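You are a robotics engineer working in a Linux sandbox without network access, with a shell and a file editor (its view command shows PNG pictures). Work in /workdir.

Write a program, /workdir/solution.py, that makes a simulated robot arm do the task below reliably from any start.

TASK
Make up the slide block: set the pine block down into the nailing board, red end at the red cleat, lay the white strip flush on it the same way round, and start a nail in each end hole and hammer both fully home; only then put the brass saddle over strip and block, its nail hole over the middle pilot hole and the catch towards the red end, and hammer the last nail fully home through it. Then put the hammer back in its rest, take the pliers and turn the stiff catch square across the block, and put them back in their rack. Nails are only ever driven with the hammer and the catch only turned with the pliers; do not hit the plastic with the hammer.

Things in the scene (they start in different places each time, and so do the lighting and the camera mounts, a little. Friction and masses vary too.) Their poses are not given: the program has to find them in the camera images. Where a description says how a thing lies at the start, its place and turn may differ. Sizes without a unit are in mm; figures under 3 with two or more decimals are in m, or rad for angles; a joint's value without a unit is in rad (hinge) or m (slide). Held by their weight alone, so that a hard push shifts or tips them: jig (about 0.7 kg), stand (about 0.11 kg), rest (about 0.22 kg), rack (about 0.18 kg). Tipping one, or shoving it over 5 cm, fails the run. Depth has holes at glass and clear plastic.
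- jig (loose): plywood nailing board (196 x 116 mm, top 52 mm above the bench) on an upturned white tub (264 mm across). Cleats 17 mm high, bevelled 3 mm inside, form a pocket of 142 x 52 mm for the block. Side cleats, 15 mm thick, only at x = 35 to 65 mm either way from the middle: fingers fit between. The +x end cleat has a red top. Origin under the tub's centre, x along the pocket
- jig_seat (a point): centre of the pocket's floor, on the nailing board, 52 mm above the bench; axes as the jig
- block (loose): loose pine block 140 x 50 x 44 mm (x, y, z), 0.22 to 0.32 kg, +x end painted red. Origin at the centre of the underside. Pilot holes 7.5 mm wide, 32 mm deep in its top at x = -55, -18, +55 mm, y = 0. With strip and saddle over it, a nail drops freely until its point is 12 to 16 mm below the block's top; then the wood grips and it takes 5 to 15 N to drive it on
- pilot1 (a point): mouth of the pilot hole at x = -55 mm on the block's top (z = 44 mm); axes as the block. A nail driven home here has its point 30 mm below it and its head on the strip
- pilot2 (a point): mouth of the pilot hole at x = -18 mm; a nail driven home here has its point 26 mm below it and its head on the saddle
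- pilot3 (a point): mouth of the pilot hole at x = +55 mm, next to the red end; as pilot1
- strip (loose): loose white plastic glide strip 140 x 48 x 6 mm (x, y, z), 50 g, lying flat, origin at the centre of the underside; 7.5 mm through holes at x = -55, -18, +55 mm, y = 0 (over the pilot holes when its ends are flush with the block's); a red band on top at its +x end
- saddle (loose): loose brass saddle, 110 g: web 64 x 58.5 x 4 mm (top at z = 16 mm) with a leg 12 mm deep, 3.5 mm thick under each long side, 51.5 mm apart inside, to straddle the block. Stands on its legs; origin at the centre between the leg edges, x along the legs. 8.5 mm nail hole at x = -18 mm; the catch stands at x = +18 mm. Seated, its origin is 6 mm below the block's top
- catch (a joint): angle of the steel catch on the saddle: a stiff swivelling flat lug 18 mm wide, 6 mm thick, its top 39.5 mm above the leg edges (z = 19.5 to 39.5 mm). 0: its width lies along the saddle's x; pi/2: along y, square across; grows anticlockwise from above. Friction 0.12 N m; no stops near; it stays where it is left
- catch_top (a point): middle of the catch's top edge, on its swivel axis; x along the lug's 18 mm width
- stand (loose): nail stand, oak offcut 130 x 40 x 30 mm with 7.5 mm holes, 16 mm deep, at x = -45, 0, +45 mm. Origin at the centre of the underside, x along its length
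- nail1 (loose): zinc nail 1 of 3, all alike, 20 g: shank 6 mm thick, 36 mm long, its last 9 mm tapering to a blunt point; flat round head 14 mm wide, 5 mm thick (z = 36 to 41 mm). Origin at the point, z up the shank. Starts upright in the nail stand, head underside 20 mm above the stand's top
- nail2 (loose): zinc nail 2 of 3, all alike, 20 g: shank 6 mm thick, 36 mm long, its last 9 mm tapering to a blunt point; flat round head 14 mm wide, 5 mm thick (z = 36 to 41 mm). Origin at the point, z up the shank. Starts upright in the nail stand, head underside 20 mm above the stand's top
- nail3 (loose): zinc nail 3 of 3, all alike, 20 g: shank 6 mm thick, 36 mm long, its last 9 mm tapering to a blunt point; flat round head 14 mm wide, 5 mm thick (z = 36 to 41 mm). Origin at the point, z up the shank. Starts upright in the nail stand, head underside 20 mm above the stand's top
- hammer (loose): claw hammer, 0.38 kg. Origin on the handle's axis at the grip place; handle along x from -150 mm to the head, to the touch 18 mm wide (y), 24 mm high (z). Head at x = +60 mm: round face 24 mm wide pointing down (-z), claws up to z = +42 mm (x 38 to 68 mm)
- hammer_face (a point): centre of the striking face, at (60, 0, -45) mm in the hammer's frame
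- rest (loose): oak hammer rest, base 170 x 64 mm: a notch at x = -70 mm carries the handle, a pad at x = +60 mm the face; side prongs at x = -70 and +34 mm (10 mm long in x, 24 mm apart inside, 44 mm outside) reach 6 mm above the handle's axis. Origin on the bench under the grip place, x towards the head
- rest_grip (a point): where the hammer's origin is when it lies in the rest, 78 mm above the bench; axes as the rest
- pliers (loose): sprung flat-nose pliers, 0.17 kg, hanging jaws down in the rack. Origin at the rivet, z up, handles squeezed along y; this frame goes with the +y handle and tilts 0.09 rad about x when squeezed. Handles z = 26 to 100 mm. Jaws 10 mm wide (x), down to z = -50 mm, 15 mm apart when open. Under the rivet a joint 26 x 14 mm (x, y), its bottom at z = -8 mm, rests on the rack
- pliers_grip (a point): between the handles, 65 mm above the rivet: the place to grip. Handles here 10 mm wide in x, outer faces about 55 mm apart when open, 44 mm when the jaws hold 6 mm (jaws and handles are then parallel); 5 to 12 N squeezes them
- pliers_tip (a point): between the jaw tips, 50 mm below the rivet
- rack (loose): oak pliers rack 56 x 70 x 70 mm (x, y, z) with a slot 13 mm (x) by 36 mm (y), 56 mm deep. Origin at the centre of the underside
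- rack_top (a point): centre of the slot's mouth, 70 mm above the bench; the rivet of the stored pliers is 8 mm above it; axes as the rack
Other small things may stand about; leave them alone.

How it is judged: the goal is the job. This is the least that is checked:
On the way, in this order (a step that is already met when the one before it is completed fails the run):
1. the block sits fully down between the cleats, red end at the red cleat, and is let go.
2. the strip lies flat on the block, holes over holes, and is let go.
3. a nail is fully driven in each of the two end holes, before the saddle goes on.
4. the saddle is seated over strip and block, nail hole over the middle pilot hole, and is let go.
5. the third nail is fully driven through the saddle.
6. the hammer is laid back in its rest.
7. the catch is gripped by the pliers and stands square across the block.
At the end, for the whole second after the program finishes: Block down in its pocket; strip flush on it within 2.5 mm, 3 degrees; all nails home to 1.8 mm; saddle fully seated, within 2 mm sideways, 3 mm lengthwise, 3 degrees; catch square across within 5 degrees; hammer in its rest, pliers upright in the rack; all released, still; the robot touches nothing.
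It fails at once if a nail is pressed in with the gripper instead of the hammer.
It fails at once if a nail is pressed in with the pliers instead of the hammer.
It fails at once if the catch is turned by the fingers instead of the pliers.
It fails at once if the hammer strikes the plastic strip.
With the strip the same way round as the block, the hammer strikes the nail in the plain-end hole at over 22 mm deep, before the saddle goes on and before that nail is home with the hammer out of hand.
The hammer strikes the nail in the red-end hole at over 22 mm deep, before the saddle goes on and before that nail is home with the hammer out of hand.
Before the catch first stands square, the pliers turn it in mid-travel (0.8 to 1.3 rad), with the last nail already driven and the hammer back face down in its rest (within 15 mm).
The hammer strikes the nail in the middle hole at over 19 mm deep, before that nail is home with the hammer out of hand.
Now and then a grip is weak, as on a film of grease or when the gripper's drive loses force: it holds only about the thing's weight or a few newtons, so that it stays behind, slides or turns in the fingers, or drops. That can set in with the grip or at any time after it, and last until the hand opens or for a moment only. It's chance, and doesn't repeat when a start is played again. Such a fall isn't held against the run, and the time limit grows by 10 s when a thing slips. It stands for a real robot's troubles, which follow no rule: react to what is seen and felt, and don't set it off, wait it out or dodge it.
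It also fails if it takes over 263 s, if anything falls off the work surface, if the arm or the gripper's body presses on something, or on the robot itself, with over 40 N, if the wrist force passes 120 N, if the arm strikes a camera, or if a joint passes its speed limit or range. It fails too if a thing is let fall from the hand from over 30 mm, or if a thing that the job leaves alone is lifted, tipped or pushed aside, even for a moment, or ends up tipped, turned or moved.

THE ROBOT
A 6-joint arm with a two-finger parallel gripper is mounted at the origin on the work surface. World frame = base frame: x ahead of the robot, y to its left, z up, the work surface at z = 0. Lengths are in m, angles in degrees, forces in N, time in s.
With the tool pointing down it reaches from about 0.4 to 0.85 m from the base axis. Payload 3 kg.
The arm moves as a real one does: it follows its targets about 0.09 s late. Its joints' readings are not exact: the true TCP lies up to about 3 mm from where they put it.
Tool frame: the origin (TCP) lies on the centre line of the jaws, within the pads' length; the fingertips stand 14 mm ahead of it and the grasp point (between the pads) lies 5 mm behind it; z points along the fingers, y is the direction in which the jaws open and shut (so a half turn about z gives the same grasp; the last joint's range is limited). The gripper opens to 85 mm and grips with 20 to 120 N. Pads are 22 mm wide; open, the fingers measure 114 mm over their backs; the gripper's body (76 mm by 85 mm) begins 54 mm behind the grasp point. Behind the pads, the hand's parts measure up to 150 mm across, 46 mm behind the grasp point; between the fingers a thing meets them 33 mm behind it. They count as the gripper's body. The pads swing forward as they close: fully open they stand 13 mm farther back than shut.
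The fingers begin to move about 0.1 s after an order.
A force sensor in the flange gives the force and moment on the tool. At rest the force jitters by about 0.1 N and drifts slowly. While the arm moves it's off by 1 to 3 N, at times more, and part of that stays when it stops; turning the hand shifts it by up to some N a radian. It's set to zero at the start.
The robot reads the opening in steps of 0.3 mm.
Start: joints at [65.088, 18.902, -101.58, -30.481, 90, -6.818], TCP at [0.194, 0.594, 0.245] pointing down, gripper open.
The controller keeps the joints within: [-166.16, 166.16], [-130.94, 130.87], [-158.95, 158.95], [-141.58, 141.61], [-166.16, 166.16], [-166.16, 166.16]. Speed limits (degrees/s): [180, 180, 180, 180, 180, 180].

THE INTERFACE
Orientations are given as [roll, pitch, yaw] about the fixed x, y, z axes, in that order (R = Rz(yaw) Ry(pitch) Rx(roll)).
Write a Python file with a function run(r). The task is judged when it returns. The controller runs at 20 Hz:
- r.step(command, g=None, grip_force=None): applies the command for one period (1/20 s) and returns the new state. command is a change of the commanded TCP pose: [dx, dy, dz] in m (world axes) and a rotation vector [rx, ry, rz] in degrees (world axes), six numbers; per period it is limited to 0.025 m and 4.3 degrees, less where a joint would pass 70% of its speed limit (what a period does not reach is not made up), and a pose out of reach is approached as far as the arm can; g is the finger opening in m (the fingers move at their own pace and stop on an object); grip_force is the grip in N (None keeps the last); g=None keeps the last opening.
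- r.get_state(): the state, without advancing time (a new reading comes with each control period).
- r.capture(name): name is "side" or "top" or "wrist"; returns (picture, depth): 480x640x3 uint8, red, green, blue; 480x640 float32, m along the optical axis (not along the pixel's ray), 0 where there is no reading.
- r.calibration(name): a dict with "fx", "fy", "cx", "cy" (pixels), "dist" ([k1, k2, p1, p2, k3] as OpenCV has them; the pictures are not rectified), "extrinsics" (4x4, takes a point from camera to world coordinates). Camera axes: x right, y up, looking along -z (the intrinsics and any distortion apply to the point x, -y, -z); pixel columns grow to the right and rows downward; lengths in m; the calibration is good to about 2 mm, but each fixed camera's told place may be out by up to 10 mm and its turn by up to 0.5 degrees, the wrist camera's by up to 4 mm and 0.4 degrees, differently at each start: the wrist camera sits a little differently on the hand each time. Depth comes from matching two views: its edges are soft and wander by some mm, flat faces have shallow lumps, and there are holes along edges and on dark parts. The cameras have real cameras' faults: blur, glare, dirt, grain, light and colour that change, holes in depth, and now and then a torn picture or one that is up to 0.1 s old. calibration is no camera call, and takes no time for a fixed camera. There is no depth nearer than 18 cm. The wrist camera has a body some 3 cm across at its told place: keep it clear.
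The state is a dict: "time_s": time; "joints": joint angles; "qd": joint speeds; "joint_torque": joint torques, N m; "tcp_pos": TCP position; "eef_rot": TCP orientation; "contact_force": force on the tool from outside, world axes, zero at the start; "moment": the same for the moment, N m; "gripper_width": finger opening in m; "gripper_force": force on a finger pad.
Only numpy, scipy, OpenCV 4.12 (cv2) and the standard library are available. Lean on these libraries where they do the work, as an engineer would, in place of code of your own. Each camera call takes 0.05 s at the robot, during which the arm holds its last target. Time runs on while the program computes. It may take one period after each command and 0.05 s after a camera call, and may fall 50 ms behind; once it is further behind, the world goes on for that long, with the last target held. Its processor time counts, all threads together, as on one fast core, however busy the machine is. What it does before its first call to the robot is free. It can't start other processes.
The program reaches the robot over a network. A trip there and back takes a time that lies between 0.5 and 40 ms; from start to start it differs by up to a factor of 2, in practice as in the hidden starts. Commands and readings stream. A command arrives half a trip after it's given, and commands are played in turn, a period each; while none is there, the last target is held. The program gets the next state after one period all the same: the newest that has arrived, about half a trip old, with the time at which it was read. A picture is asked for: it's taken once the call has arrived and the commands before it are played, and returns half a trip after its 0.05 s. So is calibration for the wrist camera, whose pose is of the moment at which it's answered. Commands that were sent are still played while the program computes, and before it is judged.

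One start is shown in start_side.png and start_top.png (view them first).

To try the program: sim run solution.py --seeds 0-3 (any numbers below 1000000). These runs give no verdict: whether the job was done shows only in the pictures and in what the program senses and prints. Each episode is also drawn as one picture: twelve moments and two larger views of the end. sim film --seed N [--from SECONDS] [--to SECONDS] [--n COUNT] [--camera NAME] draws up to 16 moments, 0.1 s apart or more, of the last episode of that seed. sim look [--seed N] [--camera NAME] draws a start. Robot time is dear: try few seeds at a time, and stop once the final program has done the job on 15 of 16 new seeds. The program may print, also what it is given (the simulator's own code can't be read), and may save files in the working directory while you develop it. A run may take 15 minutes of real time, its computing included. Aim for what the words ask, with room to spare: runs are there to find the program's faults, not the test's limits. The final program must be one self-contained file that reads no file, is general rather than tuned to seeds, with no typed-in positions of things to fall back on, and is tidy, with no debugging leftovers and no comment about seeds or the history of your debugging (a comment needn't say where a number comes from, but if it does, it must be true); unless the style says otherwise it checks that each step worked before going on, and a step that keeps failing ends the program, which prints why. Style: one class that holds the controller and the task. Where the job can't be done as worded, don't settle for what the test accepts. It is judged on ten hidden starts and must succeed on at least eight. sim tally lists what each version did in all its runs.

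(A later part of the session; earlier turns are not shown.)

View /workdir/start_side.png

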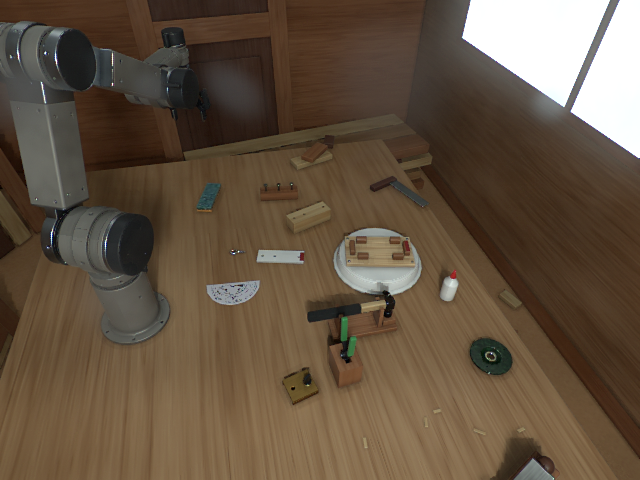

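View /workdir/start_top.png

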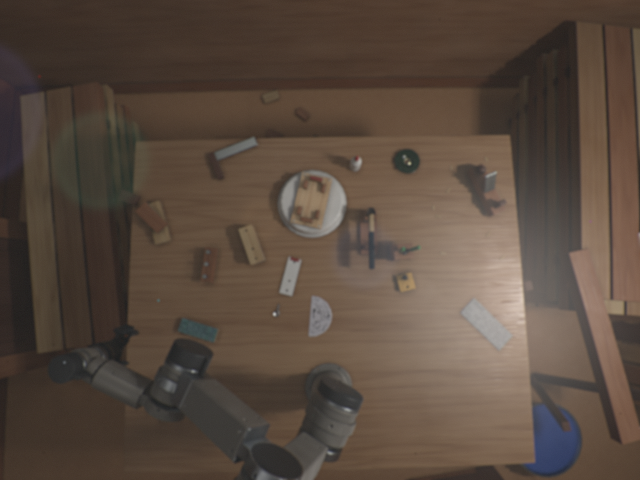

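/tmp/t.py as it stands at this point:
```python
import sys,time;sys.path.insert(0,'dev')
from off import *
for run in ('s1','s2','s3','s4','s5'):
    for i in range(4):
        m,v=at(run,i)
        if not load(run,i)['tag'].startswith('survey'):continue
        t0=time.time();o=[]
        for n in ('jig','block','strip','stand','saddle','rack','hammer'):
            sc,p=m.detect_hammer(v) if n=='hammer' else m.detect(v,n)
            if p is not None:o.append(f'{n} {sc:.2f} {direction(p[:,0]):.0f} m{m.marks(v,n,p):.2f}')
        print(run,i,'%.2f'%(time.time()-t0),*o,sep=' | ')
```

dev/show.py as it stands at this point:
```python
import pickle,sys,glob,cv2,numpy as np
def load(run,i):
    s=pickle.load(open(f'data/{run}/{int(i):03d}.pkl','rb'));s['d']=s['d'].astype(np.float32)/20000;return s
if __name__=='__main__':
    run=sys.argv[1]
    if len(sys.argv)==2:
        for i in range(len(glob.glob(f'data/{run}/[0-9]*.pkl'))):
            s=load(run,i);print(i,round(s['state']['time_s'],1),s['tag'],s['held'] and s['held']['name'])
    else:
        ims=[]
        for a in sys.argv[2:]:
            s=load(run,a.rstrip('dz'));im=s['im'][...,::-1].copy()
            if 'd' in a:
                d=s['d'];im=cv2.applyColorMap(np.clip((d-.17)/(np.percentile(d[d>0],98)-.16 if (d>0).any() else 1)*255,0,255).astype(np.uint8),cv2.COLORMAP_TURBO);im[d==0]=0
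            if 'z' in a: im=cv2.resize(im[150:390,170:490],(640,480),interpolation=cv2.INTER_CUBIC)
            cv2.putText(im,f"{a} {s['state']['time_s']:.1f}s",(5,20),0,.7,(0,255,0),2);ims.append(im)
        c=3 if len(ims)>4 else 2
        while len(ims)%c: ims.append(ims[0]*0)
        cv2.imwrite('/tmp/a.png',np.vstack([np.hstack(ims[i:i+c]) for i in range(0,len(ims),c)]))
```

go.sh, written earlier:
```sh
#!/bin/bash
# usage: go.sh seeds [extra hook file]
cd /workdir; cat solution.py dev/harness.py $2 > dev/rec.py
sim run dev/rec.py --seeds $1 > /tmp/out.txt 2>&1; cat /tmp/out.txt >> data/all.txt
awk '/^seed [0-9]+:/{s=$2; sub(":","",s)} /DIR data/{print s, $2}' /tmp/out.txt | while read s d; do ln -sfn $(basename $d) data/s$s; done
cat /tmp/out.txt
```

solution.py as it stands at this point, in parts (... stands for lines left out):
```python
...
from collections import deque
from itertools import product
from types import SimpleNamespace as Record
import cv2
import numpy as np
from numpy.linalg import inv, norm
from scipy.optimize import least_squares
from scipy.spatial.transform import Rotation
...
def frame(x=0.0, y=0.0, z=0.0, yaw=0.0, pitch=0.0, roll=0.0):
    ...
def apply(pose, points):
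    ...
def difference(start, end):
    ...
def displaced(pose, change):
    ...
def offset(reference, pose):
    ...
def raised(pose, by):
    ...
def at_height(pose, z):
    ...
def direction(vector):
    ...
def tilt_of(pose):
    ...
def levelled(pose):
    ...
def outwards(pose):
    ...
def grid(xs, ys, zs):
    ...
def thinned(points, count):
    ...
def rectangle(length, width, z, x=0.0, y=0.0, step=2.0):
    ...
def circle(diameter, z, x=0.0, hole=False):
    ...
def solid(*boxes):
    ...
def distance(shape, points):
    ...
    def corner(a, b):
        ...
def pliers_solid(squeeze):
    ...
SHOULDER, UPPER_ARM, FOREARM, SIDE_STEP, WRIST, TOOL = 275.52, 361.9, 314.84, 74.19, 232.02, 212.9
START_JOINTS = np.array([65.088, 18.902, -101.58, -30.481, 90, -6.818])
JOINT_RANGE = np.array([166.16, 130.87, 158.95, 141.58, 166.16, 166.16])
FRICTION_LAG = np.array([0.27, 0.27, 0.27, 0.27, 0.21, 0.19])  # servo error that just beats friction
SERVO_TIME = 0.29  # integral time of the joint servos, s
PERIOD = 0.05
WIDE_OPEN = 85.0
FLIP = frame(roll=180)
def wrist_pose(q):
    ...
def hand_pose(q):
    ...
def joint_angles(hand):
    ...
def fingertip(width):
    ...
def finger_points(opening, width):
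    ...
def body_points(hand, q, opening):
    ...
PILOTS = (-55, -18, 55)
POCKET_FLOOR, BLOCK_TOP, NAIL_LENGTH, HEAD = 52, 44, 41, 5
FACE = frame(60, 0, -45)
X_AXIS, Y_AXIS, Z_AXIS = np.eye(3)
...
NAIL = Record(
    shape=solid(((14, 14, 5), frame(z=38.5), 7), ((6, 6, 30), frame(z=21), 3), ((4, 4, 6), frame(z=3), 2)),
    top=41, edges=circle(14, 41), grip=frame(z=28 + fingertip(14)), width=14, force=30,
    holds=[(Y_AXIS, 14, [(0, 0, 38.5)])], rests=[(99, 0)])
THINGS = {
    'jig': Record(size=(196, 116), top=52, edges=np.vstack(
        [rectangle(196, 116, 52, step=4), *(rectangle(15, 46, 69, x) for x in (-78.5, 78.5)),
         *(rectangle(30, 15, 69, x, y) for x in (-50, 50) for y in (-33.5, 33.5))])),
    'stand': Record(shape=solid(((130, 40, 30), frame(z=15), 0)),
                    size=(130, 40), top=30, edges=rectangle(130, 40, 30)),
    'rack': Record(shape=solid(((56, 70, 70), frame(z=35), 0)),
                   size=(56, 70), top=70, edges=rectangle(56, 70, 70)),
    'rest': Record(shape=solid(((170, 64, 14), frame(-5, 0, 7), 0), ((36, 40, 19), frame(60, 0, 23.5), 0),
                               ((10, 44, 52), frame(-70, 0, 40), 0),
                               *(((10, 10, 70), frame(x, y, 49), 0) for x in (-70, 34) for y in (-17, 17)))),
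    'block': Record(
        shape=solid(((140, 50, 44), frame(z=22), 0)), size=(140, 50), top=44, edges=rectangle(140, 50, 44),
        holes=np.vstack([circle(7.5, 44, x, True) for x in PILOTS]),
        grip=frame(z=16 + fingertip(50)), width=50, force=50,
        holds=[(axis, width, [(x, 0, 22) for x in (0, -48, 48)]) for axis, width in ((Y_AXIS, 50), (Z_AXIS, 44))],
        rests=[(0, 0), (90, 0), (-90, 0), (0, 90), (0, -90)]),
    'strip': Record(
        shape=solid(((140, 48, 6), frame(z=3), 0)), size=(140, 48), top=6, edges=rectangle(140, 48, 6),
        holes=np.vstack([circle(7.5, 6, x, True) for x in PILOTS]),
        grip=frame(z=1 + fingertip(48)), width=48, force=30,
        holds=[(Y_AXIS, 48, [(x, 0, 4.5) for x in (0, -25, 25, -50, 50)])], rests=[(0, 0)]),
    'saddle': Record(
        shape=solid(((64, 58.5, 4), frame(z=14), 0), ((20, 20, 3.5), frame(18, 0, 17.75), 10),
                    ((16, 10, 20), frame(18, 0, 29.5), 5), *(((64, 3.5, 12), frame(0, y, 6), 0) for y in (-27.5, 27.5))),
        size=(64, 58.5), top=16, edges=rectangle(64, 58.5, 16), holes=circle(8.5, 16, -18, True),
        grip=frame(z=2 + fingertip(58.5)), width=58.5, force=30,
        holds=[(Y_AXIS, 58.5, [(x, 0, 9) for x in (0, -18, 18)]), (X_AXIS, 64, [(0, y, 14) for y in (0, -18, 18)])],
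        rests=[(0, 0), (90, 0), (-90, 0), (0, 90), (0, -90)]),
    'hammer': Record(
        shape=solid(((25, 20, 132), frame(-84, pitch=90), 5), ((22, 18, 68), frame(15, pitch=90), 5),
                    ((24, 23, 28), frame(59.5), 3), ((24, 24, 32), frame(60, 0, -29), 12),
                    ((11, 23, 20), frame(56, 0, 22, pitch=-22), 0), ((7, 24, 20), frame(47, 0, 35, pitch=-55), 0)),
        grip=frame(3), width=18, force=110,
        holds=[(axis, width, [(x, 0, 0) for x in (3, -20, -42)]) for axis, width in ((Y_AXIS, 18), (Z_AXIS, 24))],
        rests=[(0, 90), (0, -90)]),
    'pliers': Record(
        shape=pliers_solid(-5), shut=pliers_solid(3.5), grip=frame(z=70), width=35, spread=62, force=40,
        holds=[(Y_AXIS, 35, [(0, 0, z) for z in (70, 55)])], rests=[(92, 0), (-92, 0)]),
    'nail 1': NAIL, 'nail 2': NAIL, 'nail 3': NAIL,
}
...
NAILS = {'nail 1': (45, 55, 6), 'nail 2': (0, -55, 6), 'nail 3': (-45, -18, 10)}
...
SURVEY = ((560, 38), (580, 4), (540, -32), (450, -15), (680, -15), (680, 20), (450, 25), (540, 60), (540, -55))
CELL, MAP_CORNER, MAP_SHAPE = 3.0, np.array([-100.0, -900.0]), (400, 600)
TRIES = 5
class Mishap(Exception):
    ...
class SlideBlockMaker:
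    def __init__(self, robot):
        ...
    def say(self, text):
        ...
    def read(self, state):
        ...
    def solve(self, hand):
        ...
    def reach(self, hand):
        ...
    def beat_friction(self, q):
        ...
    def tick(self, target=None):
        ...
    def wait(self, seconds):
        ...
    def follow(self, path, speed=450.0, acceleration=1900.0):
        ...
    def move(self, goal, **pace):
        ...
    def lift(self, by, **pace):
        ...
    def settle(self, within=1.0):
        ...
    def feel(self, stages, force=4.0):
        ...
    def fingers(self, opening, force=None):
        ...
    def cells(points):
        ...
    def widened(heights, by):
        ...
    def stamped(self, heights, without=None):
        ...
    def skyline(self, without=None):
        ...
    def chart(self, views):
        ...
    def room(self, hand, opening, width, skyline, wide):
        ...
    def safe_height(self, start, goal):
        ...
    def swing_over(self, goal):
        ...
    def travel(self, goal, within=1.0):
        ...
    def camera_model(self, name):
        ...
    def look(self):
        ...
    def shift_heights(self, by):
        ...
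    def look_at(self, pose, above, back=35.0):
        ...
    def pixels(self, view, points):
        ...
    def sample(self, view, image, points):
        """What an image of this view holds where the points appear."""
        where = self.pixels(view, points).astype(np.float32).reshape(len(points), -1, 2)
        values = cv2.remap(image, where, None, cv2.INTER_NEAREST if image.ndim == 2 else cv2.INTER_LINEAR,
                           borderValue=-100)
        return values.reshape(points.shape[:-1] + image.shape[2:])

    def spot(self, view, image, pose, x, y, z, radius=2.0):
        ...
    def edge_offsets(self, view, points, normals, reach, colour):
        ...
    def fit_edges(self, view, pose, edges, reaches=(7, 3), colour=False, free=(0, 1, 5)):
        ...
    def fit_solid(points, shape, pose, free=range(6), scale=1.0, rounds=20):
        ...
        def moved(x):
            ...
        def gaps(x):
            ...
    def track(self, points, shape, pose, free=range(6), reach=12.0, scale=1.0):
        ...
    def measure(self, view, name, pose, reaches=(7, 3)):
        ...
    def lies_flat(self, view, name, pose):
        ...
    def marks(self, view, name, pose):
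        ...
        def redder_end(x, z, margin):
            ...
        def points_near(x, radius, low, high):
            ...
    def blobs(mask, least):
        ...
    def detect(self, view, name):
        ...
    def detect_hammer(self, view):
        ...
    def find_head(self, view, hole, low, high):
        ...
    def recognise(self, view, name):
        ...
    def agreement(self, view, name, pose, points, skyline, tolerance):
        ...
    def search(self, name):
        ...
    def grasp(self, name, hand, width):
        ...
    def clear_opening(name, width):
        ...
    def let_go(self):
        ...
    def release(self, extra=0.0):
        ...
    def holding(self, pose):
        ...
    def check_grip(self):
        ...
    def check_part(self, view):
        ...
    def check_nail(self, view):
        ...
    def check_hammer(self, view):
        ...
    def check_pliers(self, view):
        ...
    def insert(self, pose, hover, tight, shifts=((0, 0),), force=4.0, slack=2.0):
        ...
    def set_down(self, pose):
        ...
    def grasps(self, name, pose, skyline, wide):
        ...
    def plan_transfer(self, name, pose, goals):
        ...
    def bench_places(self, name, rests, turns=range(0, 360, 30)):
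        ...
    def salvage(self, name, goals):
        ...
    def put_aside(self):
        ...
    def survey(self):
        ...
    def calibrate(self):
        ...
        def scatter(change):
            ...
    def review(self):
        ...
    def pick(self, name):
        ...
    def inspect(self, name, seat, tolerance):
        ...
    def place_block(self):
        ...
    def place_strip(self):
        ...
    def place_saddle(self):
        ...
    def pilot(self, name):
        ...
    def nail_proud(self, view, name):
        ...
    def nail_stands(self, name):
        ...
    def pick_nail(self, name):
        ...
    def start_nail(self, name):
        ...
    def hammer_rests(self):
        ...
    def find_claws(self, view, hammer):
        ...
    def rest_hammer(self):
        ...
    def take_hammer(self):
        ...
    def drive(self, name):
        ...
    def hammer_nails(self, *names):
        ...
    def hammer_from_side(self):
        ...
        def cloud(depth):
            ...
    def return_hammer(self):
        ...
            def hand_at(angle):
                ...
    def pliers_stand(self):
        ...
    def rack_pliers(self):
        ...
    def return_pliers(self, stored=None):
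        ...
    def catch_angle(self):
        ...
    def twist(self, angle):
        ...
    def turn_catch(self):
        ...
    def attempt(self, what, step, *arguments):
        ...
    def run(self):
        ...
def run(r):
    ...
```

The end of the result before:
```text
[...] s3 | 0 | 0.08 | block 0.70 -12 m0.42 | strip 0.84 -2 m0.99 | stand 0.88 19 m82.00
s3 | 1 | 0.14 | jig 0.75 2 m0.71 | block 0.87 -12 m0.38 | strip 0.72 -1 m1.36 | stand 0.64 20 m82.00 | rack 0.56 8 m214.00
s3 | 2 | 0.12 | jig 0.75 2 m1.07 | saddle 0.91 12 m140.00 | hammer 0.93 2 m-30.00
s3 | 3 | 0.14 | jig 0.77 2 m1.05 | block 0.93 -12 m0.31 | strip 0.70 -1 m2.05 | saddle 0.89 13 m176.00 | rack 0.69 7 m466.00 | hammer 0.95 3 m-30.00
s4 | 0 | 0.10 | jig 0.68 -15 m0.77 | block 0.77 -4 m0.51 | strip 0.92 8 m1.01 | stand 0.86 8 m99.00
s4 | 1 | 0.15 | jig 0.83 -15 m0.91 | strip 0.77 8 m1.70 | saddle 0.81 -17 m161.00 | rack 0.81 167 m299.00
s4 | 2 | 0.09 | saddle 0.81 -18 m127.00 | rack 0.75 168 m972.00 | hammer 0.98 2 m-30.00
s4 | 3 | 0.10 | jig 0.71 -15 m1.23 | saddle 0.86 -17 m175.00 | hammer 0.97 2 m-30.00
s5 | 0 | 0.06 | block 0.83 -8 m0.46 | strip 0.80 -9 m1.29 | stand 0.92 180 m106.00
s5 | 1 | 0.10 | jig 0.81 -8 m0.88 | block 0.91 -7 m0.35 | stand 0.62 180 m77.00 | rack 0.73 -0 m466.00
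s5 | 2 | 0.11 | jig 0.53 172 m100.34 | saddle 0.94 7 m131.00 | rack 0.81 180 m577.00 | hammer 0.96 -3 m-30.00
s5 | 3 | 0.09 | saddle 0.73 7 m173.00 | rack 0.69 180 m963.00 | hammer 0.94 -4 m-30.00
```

```bash
cd /workdir && sed -i 's/borderValue=-100)/borderValue=(-100,) * 3)/' solution.py && python3 /tmp/t.py | grep -E "^s1 \| 3|^s5 \| 2" && dev/go.sh 10-12
```

```text
s1 | 3 | 0.12 | block 0.87 5 m0.31 | saddle 0.91 3 m141.00 | rack 0.75 180 m714.00 | hammer 0.95 -0 m-30.00
s5 | 2 | 0.11 | saddle 0.94 7 m131.00 | rack 0.81 180 m577.00 | hammer 0.96 -3 m-30.00
seed 10: ran (151.21 s, 0.88 s of it while the program computed)
  peaks (forces smoothed over 0.04 s; joint_speed as a share of its limit): {'wrist_N': 30.65, 'joint_speed': 0.56}
  printed:
    DIR data/run_221071_19513
      6.0 s: finding the things: done
     13.3 s:   mount [ 1.18 -2.79 -0.   -0.2  -0.01  0.61] 0.06
     15.4 s:   bench 2.37
     15.4 s: calibrating: done
     17.4 s:   room block 15.9 74.7
     22.4 s:   in hand 0.84 0.87 [ 1.1 -0.   0.5 -0.  -0.8 -0. ]
     25.2 s:   insert block (0, 0) short None error [-0.06 -0.21  0.41  0.    0.02 -0.02]
     27.1 s:   block placed [-0.36 -0.09  0.    0.    0.   -0.7 ] share 0.98 flat True marks 0.55
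     27.1 s: setting the block: done
     27.1 s:   room strip -1.0 60.2
     32.5 s:   in hand 0.66 0.84 [ 0.9  0.  -0.  -0.  -0.1  0. ]
     34.0 s:   insert strip (0, 0) short None error [-0.13 -0.16  0.37  0.    0.01 -0.02]
     35.7 s:   strip placed [ 0.7  -0.1   0.    0.    0.   -0.13] share 0.97 flat True marks 1.09
     35.7 s: laying the strip: done
     42.1 s:   nail slide 8.5
     42.1 s: the nail 1 has slid down in the fingers
     44.2 s:   insert nail 1 (0, 0) short None error [-0.03 -0.25  0.47  0.    0.01 -0.02]
     45.8 s:   nail 1 head [ 0.5  2.8 20.4] proud 9.58
     45.8 s: starting the red end nail: done
     51.6 s:   nail slide 7.0
     51.6 s: the nail 2 has slid down in the fingers
     53.7 s:   insert nail 2 (0, 0) short None error [-0.03 -0.16  0.49  0.    0.01 -0.02]
     55.4 s:   nail 2 head [-0.2  4.1 19.1] proud 8.24
     55.4 s: starting the plain end nail: done
     57.0 s:   hammer 0.94 rest 0.95 0.9 0.6 0.6 claws True
     59.3 s:   hammer neck 47.6 now 47.6 0.34 0.34
     59.8 s:   hammer neck 47.6 now 48.0 0.32 0.32
     61.6 s:   hammer neck 47.6 now 47.6 0.30 0.30
     62.3 s:   hammer neck 47.6 now 47.6 0.31 0.31
     63.0 s:   hammer neck 47.6 now 47.6 0.31 0.31
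     63.7 s:   hammer neck 47.6 now 47.6 0.30 0.30
     65.0 s:   nail 1 head [ 1.2  0.6 11. ] proud 0.19
     65.8 s:   hammer neck 47.6 now 47.6 0.28 0.28
     66.5 s:   hammer neck 47.6 now 47.6 0.31 0.31
     67.1 s:   hammer neck 47.6 now 47.6 0.30 0.30
     67.8 s:   hammer neck 47.6 now 47.6 0.29 0.29
     69.3 s:   nail 2 head [ 1.4  1.  10.9] proud 0.28
     70.5 s:   hammer neck 47.6 now 47.6 0.29 0.29
     72.9 s:   insert hammer (0, 0) short None error [-0.04  0.02  0.5   0.01  0.01  0.03]
     74.6 s:   hammer 0.96 rest 0.95 0.7 1.3 0.3 claws True
     74.6 s: hammering the end nails: done
     76.4 s:   block outline [-1.13  0.49  0.    0.    0.   -0.29] 0.82
     76.4 s:   room saddle 1.8 28.2
     82.7 s:   in hand 0.68 0.68 [-1.9  0.  -2.5 -0.   2.   0. ]
     84.4 s:   insert saddle (0, 0) short None error [-0.05 -0.02  0.5  -0.    0.01 -0.01]
     86.1 s:   saddle placed [-0.93  0.24  0.    0.    0.    0.6 ] share 0.98 flat True marks 520.00
     86.1 s: seating the saddle: done
     91.8 s:   nail slide 8.5
     91.8 s: the nail 3 has slid down in the fingers
     94.3 s:   insert nail 3 (0, 0) short None error [ 0.06  0.    0.58  0.   -0.01 -0.  ]
     96.0 s: starting the middle nail: the nail 3 does not stand in its hole
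     99.3 s: found the nail 3 at [494.  64.  90.], tilted 17 degrees
    103.8 s:   nail slide -2.0
    106.5 s:   insert nail 3 (0, 0) short None error [-0.04 -0.02  0.51 -0.02  0.    0.03]
    108.4 s:   nail 3 head [ 0.1  2.3 20.1] proud 5.20
    108.4 s: starting the middle nail: done
    110.1 s:   hammer 0.97 rest 0.95 0.5 -0.0 -0.5 claws True
    112.4 s:   hammer neck 47.6 now 47.6 0.36 0.36
    113.0 s:   hammer neck 47.6 now 47.4 0.35 0.35
    114.6 s:   hammer neck 47.6 now 47.2 0.37 0.39
    115.3 s:   hammer neck 47.6 now 47.2 0.35 0.39
    116.0 s:   hammer neck 47.6 now 47.2 0.36 0.39
    117.3 s:   nail 3 head [ 1.5  2.2 15.1] proud 0.36
    118.5 s:   hammer neck 47.6 now 47.2 0.36 0.40
    121.1 s:   insert hammer (0, 0) short None error [-0.14 -0.09  0.48 -0.02  0.03  0.03]
    122.8 s:   hammer 0.94 rest 0.95 -0.3 -0.6 0.2 claws True
    122.8 s: hammering the middle nail: done
    124.6 s:   catch -146.9 -147.1 1.00 368
    126.8 s:   pliers in rack 0.98 [-0.3 -0.1  0.7  0.1  0.4  0. ]
    132.0 s:   pliers 0.94 2132 [ 0.5 -0.  -0.9  0.  -0.1  0. ]
    134.0 s:   pliers on the catch 40.8
    137.7 s:   catch 84.4 84.9 1.00 222
    138.4 s:   pliers 0.93 2216 [ 0.2  0.  -0.1 -0.  -0.3  0. ]
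    140.4 s:   pliers on the catch 40.8
    143.1 s:   catch 90.1 87.9 0.97 233
    145.0 s:   pliers 0.95 2112 [-0.   0.  -0.1 -0.   0.5  0. ]
    147.8 s:   insert pliers (0, 0) short 0.6877541568225354 error [ 0.04 -0.38  1.   -0.05 -0.04 -0.02]
    149.8 s:   pliers in rack 0.98 [-0.8  0.2  0.6 -0.1  0.6  0. ]
    149.8 s: turning the catch: done
    149.8 s: the slide block is made up
seed 11: ran (46.18 s, 1.66 s of it while the program computed)
  peaks (forces smoothed over 0.04 s; joint_speed as a share of its limit): {'wrist_N': 12.81, 'joint_speed': 0.44}
  printed:
    DIR data/run_221071_19514
      4.6 s: finding the things: done
     11.8 s:   mount [ 1.51  0.28  0.    0.32 -0.15  0.32] 0.06
     13.9 s:   bench 3.01
     13.9 s: calibrating: done
     15.7 s:   room block 15.5 75.6
     21.3 s:   in hand 0.84 0.91 [ 0.9  0.   1.   0.  -0.6  0. ]
     23.1 s:   insert block (0, 0) short None error [-0.07 -0.09  0.45  0.    0.01 -0.01]
     24.9 s:   block placed [ 0.38 -0.2   0.    0.    0.   -0.12] share 0.98 flat True marks 0.35
     24.9 s: setting the block: done
     24.9 s:   room strip -1.2 59.2
     28.8 s: laying the strip: the strip has slipped out of the fingers
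     32.1 s: found the strip at [679. 169.  -0.], tilted 0 degrees
     32.1 s:   room strip -1.3 60.2
     32.1 s: laying the strip: cannot get a hold on the strip as it lies
     36.1 s: found the strip at [678. 168.  -0.], tilted 0 degrees
     36.1 s:   room strip -1.3 60.0
     36.1 s: laying the strip: cannot get a hold on the strip as it lies
     40.3 s: found the strip at [679. 168.  -0.], tilted 0 degrees
     40.3 s:   room strip -1.0 60.2
     40.3 s: laying the strip: cannot get a hold on the strip as it lies
     44.4 s: found the strip at [678. 169.  -0.], tilted 0 degrees
     44.4 s:   room strip -1.2 60.2
     44.4 s: laying the strip: cannot get a hold on the strip as it lies
     44.4 s: giving up: laying the strip has failed 5 times
seed 12: ran (87.66 s, 0.25 s of it while the program computed)
  peaks (forces smoothed over 0.04 s; joint_speed as a share of its limit): {'wrist_N': 1.55, 'joint_speed': 0.5}
  printed:
    DIR data/run_221071_19516
     16.0 s: finding the things: cannot find the rack
     33.5 s: finding the things: cannot find the rack
     51.1 s: finding the things: cannot find the rack
     68.6 s: finding the things: cannot find the rack
     86.2 s: finding the things: cannot find the rack
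     86.2 s: giving up: finding the things has failed 5 times
seed 10 drawn, picture: /workdir/pics/film_11_10.png
seed 11 drawn, picture: /workdir/pics/film_11_11.png
seed 12 drawn, picture: /workdir/pics/film_11_12.png
3 run
```

```bash
cd /workdir && python3 dev/show.py s10 | tr '\n' ';'; python3 dev/show.py s12 1 2 3 2d 3d 4
```

View /tmp/a.png

```text
0 1.7 <genexpr>/attempt/survey/look None;1 3.2 <genexpr>/attempt/survey/look None;2 4.7 <genexpr>/attempt/survey/look None;3 6.0 <genexpr>/attempt/survey/look None;4 9.1 <genexpr>/attempt/calibrate/look None;5 11.6 <genexpr>/attempt/calibrate/look None;6 13.3 <genexpr>/attempt/calibrate/look None;7 13.3 <genexpr>/attempt/calibrate/look None;8 17.4 <genexpr>/attempt/place_block/review/look_at/look None;9 18.9 <genexpr>/attempt/place_block/pick/look_at/look None;10 21.0 <genexpr>/attempt/place_block/pick/check_grip/look block;11 22.4 <genexpr>/attempt/place_block/insert/check_grip/look block;12 27.1 <genexpr>/attempt/place_block/inspect/look_at/look None;13 29.0 <genexpr>/attempt/place_strip/pick/look_at/look None;14 30.7 <genexpr>/attempt/place_strip/pick/check_grip/look strip;15 32.5 <genexpr>/attempt/place_strip/insert/check_grip/look strip;16 35.7 <genexpr>/attempt/place_strip/inspect/look_at/look None;17 37.5 <genexpr>/attempt/start_nail/pick_nail/look_at/look None;18 42.1 <genexpr>/attempt/start_nail/insert/check_grip/look nail 1;19 45.8 <genexpr>/attempt/start_nail/nail_stands/look_at/look None;20 47.6 <genexpr>/attempt/start_nail/pick_nail/look_at/look None;21 51.6 <genexpr>/attempt/start_nail/insert/check_grip/look nail 2;22 55.4 <genexpr>/attempt/start_nail/nail_stands/look_at/look None;23 57.0 <genexpr>/attempt/hammer_nails/take_hammer/rest_hammer/hammer_rests/look_at/look None;24 59.3 <genexpr>/attempt/hammer_nails/take_hammer/check_grip/look hammer;25 59.8 <genexpr>/attempt/hammer_nails/take_hammer/check_grip/look hammer;26 61.6 <genexpr>/attempt/hammer_nails/drive/check_grip/look hammer;27 62.3 <genexpr>/attempt/hammer_nails/drive/check_grip/look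 hammer;28 63.0 <genexpr>/attempt/hammer_nails/drive/check_grip/look hammer;29 63.7 <genexpr>/attempt/hammer_nails/drive/check_grip/look hammer;30 65.0 <genexpr>/attempt/hammer_nails/drive/look hammer;31 65.8 <genexpr>/attempt/hammer_nails/drive/check_grip/look hammer;32 66.5 <genexpr>/attempt/hammer_nails/drive/check_grip/look hammer;33 67.1 <genexpr>/attempt/hammer_nails/drive/check_grip/look hammer;34 67.8 <genexpr>/attempt/hammer_nails/drive/check_grip/look hammer;35 69.3 <genexpr>/attempt/hammer_nails/drive/look hammer;36 70.5 <genexpr>/attempt/hammer_nails/return_hammer/insert/check_grip/look hammer;37 74.6 <genexpr>/attempt/hammer_nails/rest_hammer/hammer_rests/look_at/look None;38 76.4 <genexpr>/attempt/place_saddle/review/look_at/look None;39 78.7 <genexpr>/attempt/place_saddle/pick/look_at/look None;40 80.7 <genexpr>/attempt/place_saddle/pick/check_grip/look saddle;41 82.7 <genexpr>/attempt/place_saddle/insert/check_grip/look saddle;42 86.1 <genexpr>/attempt/place_saddle/inspect/look_at/look None;43 87.8 <genexpr>/attempt/start_nail/pick_nail/look_at/look None;44 91.8 <genexpr>/attempt/start_nail/insert/check_grip/look nail 3;45 96.0 <genexpr>/attempt/start_nail/nail_stands/look_at/look None;46 96.3 <genexpr>/attempt/start_nail/nail_stands/look_at/look None;47 98.0 <genexpr>/attempt/start_nail/search/look None;48 99.3 <genexpr>/attempt/start_nail/search/look_at/look None;49 103.8 <genexpr>/attempt/start_nail/insert/check_grip/look nail 3;50 108.4 <genexpr>/attempt/start_nail/nail_stands/look_at/look None;51 110.1 <genexpr>/attempt/hammer_nails/take_hammer/rest_hammer/hammer_rests/look_at/look None;52 112.4 <genexpr>/attempt/hammer_nails/take_hammer/check_grip/look hammer;53 113.0 <genexpr>/attempt/hammer_nails/take_hammer/check_grip/look hammer;54 114.6 <genexpr>/attempt/hammer_nails/drive/check_grip/look hammer;55 115.3 <genexpr>/attempt/hammer_nails/drive/check_grip/look hammer;56 116.0 <genexpr>/attempt/hammer_nails/drive/check_grip/look hammer;57 117.3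 <genexpr>/attempt/hammer_nails/drive/look hammer;58 118.5 <genexpr>/attempt/hammer_nails/return_hammer/insert/check_grip/look hammer;59 122.8 <genexpr>/attempt/hammer_nails/rest_hammer/hammer_rests/look_at/look None;60 124.6 <genexpr>/attempt/turn_catch/catch_angle/look_at/look None;61 126.8 <genexpr>/attempt/turn_catch/rack_pliers/pliers_stand/look_at/look None;62 132.0 <genexpr>/attempt/turn_catch/twist/check_grip/look pliers;63 137.7 <genexpr>/attempt/turn_catch/catch_angle/look pliers;64 138.4 <genexpr>/attempt/turn_catch/twist/check_grip/look pliers;65 143.1 <genexpr>/attempt/turn_catch/catch_angle/look pliers;66 145.0 <genexpr>/attempt/turn_catch/return_pliers/insert/check_grip/look pliers;67 149.8 <genexpr>/attempt/turn_catch/rack_pliers/pliers_stand/look_at/look None;
```

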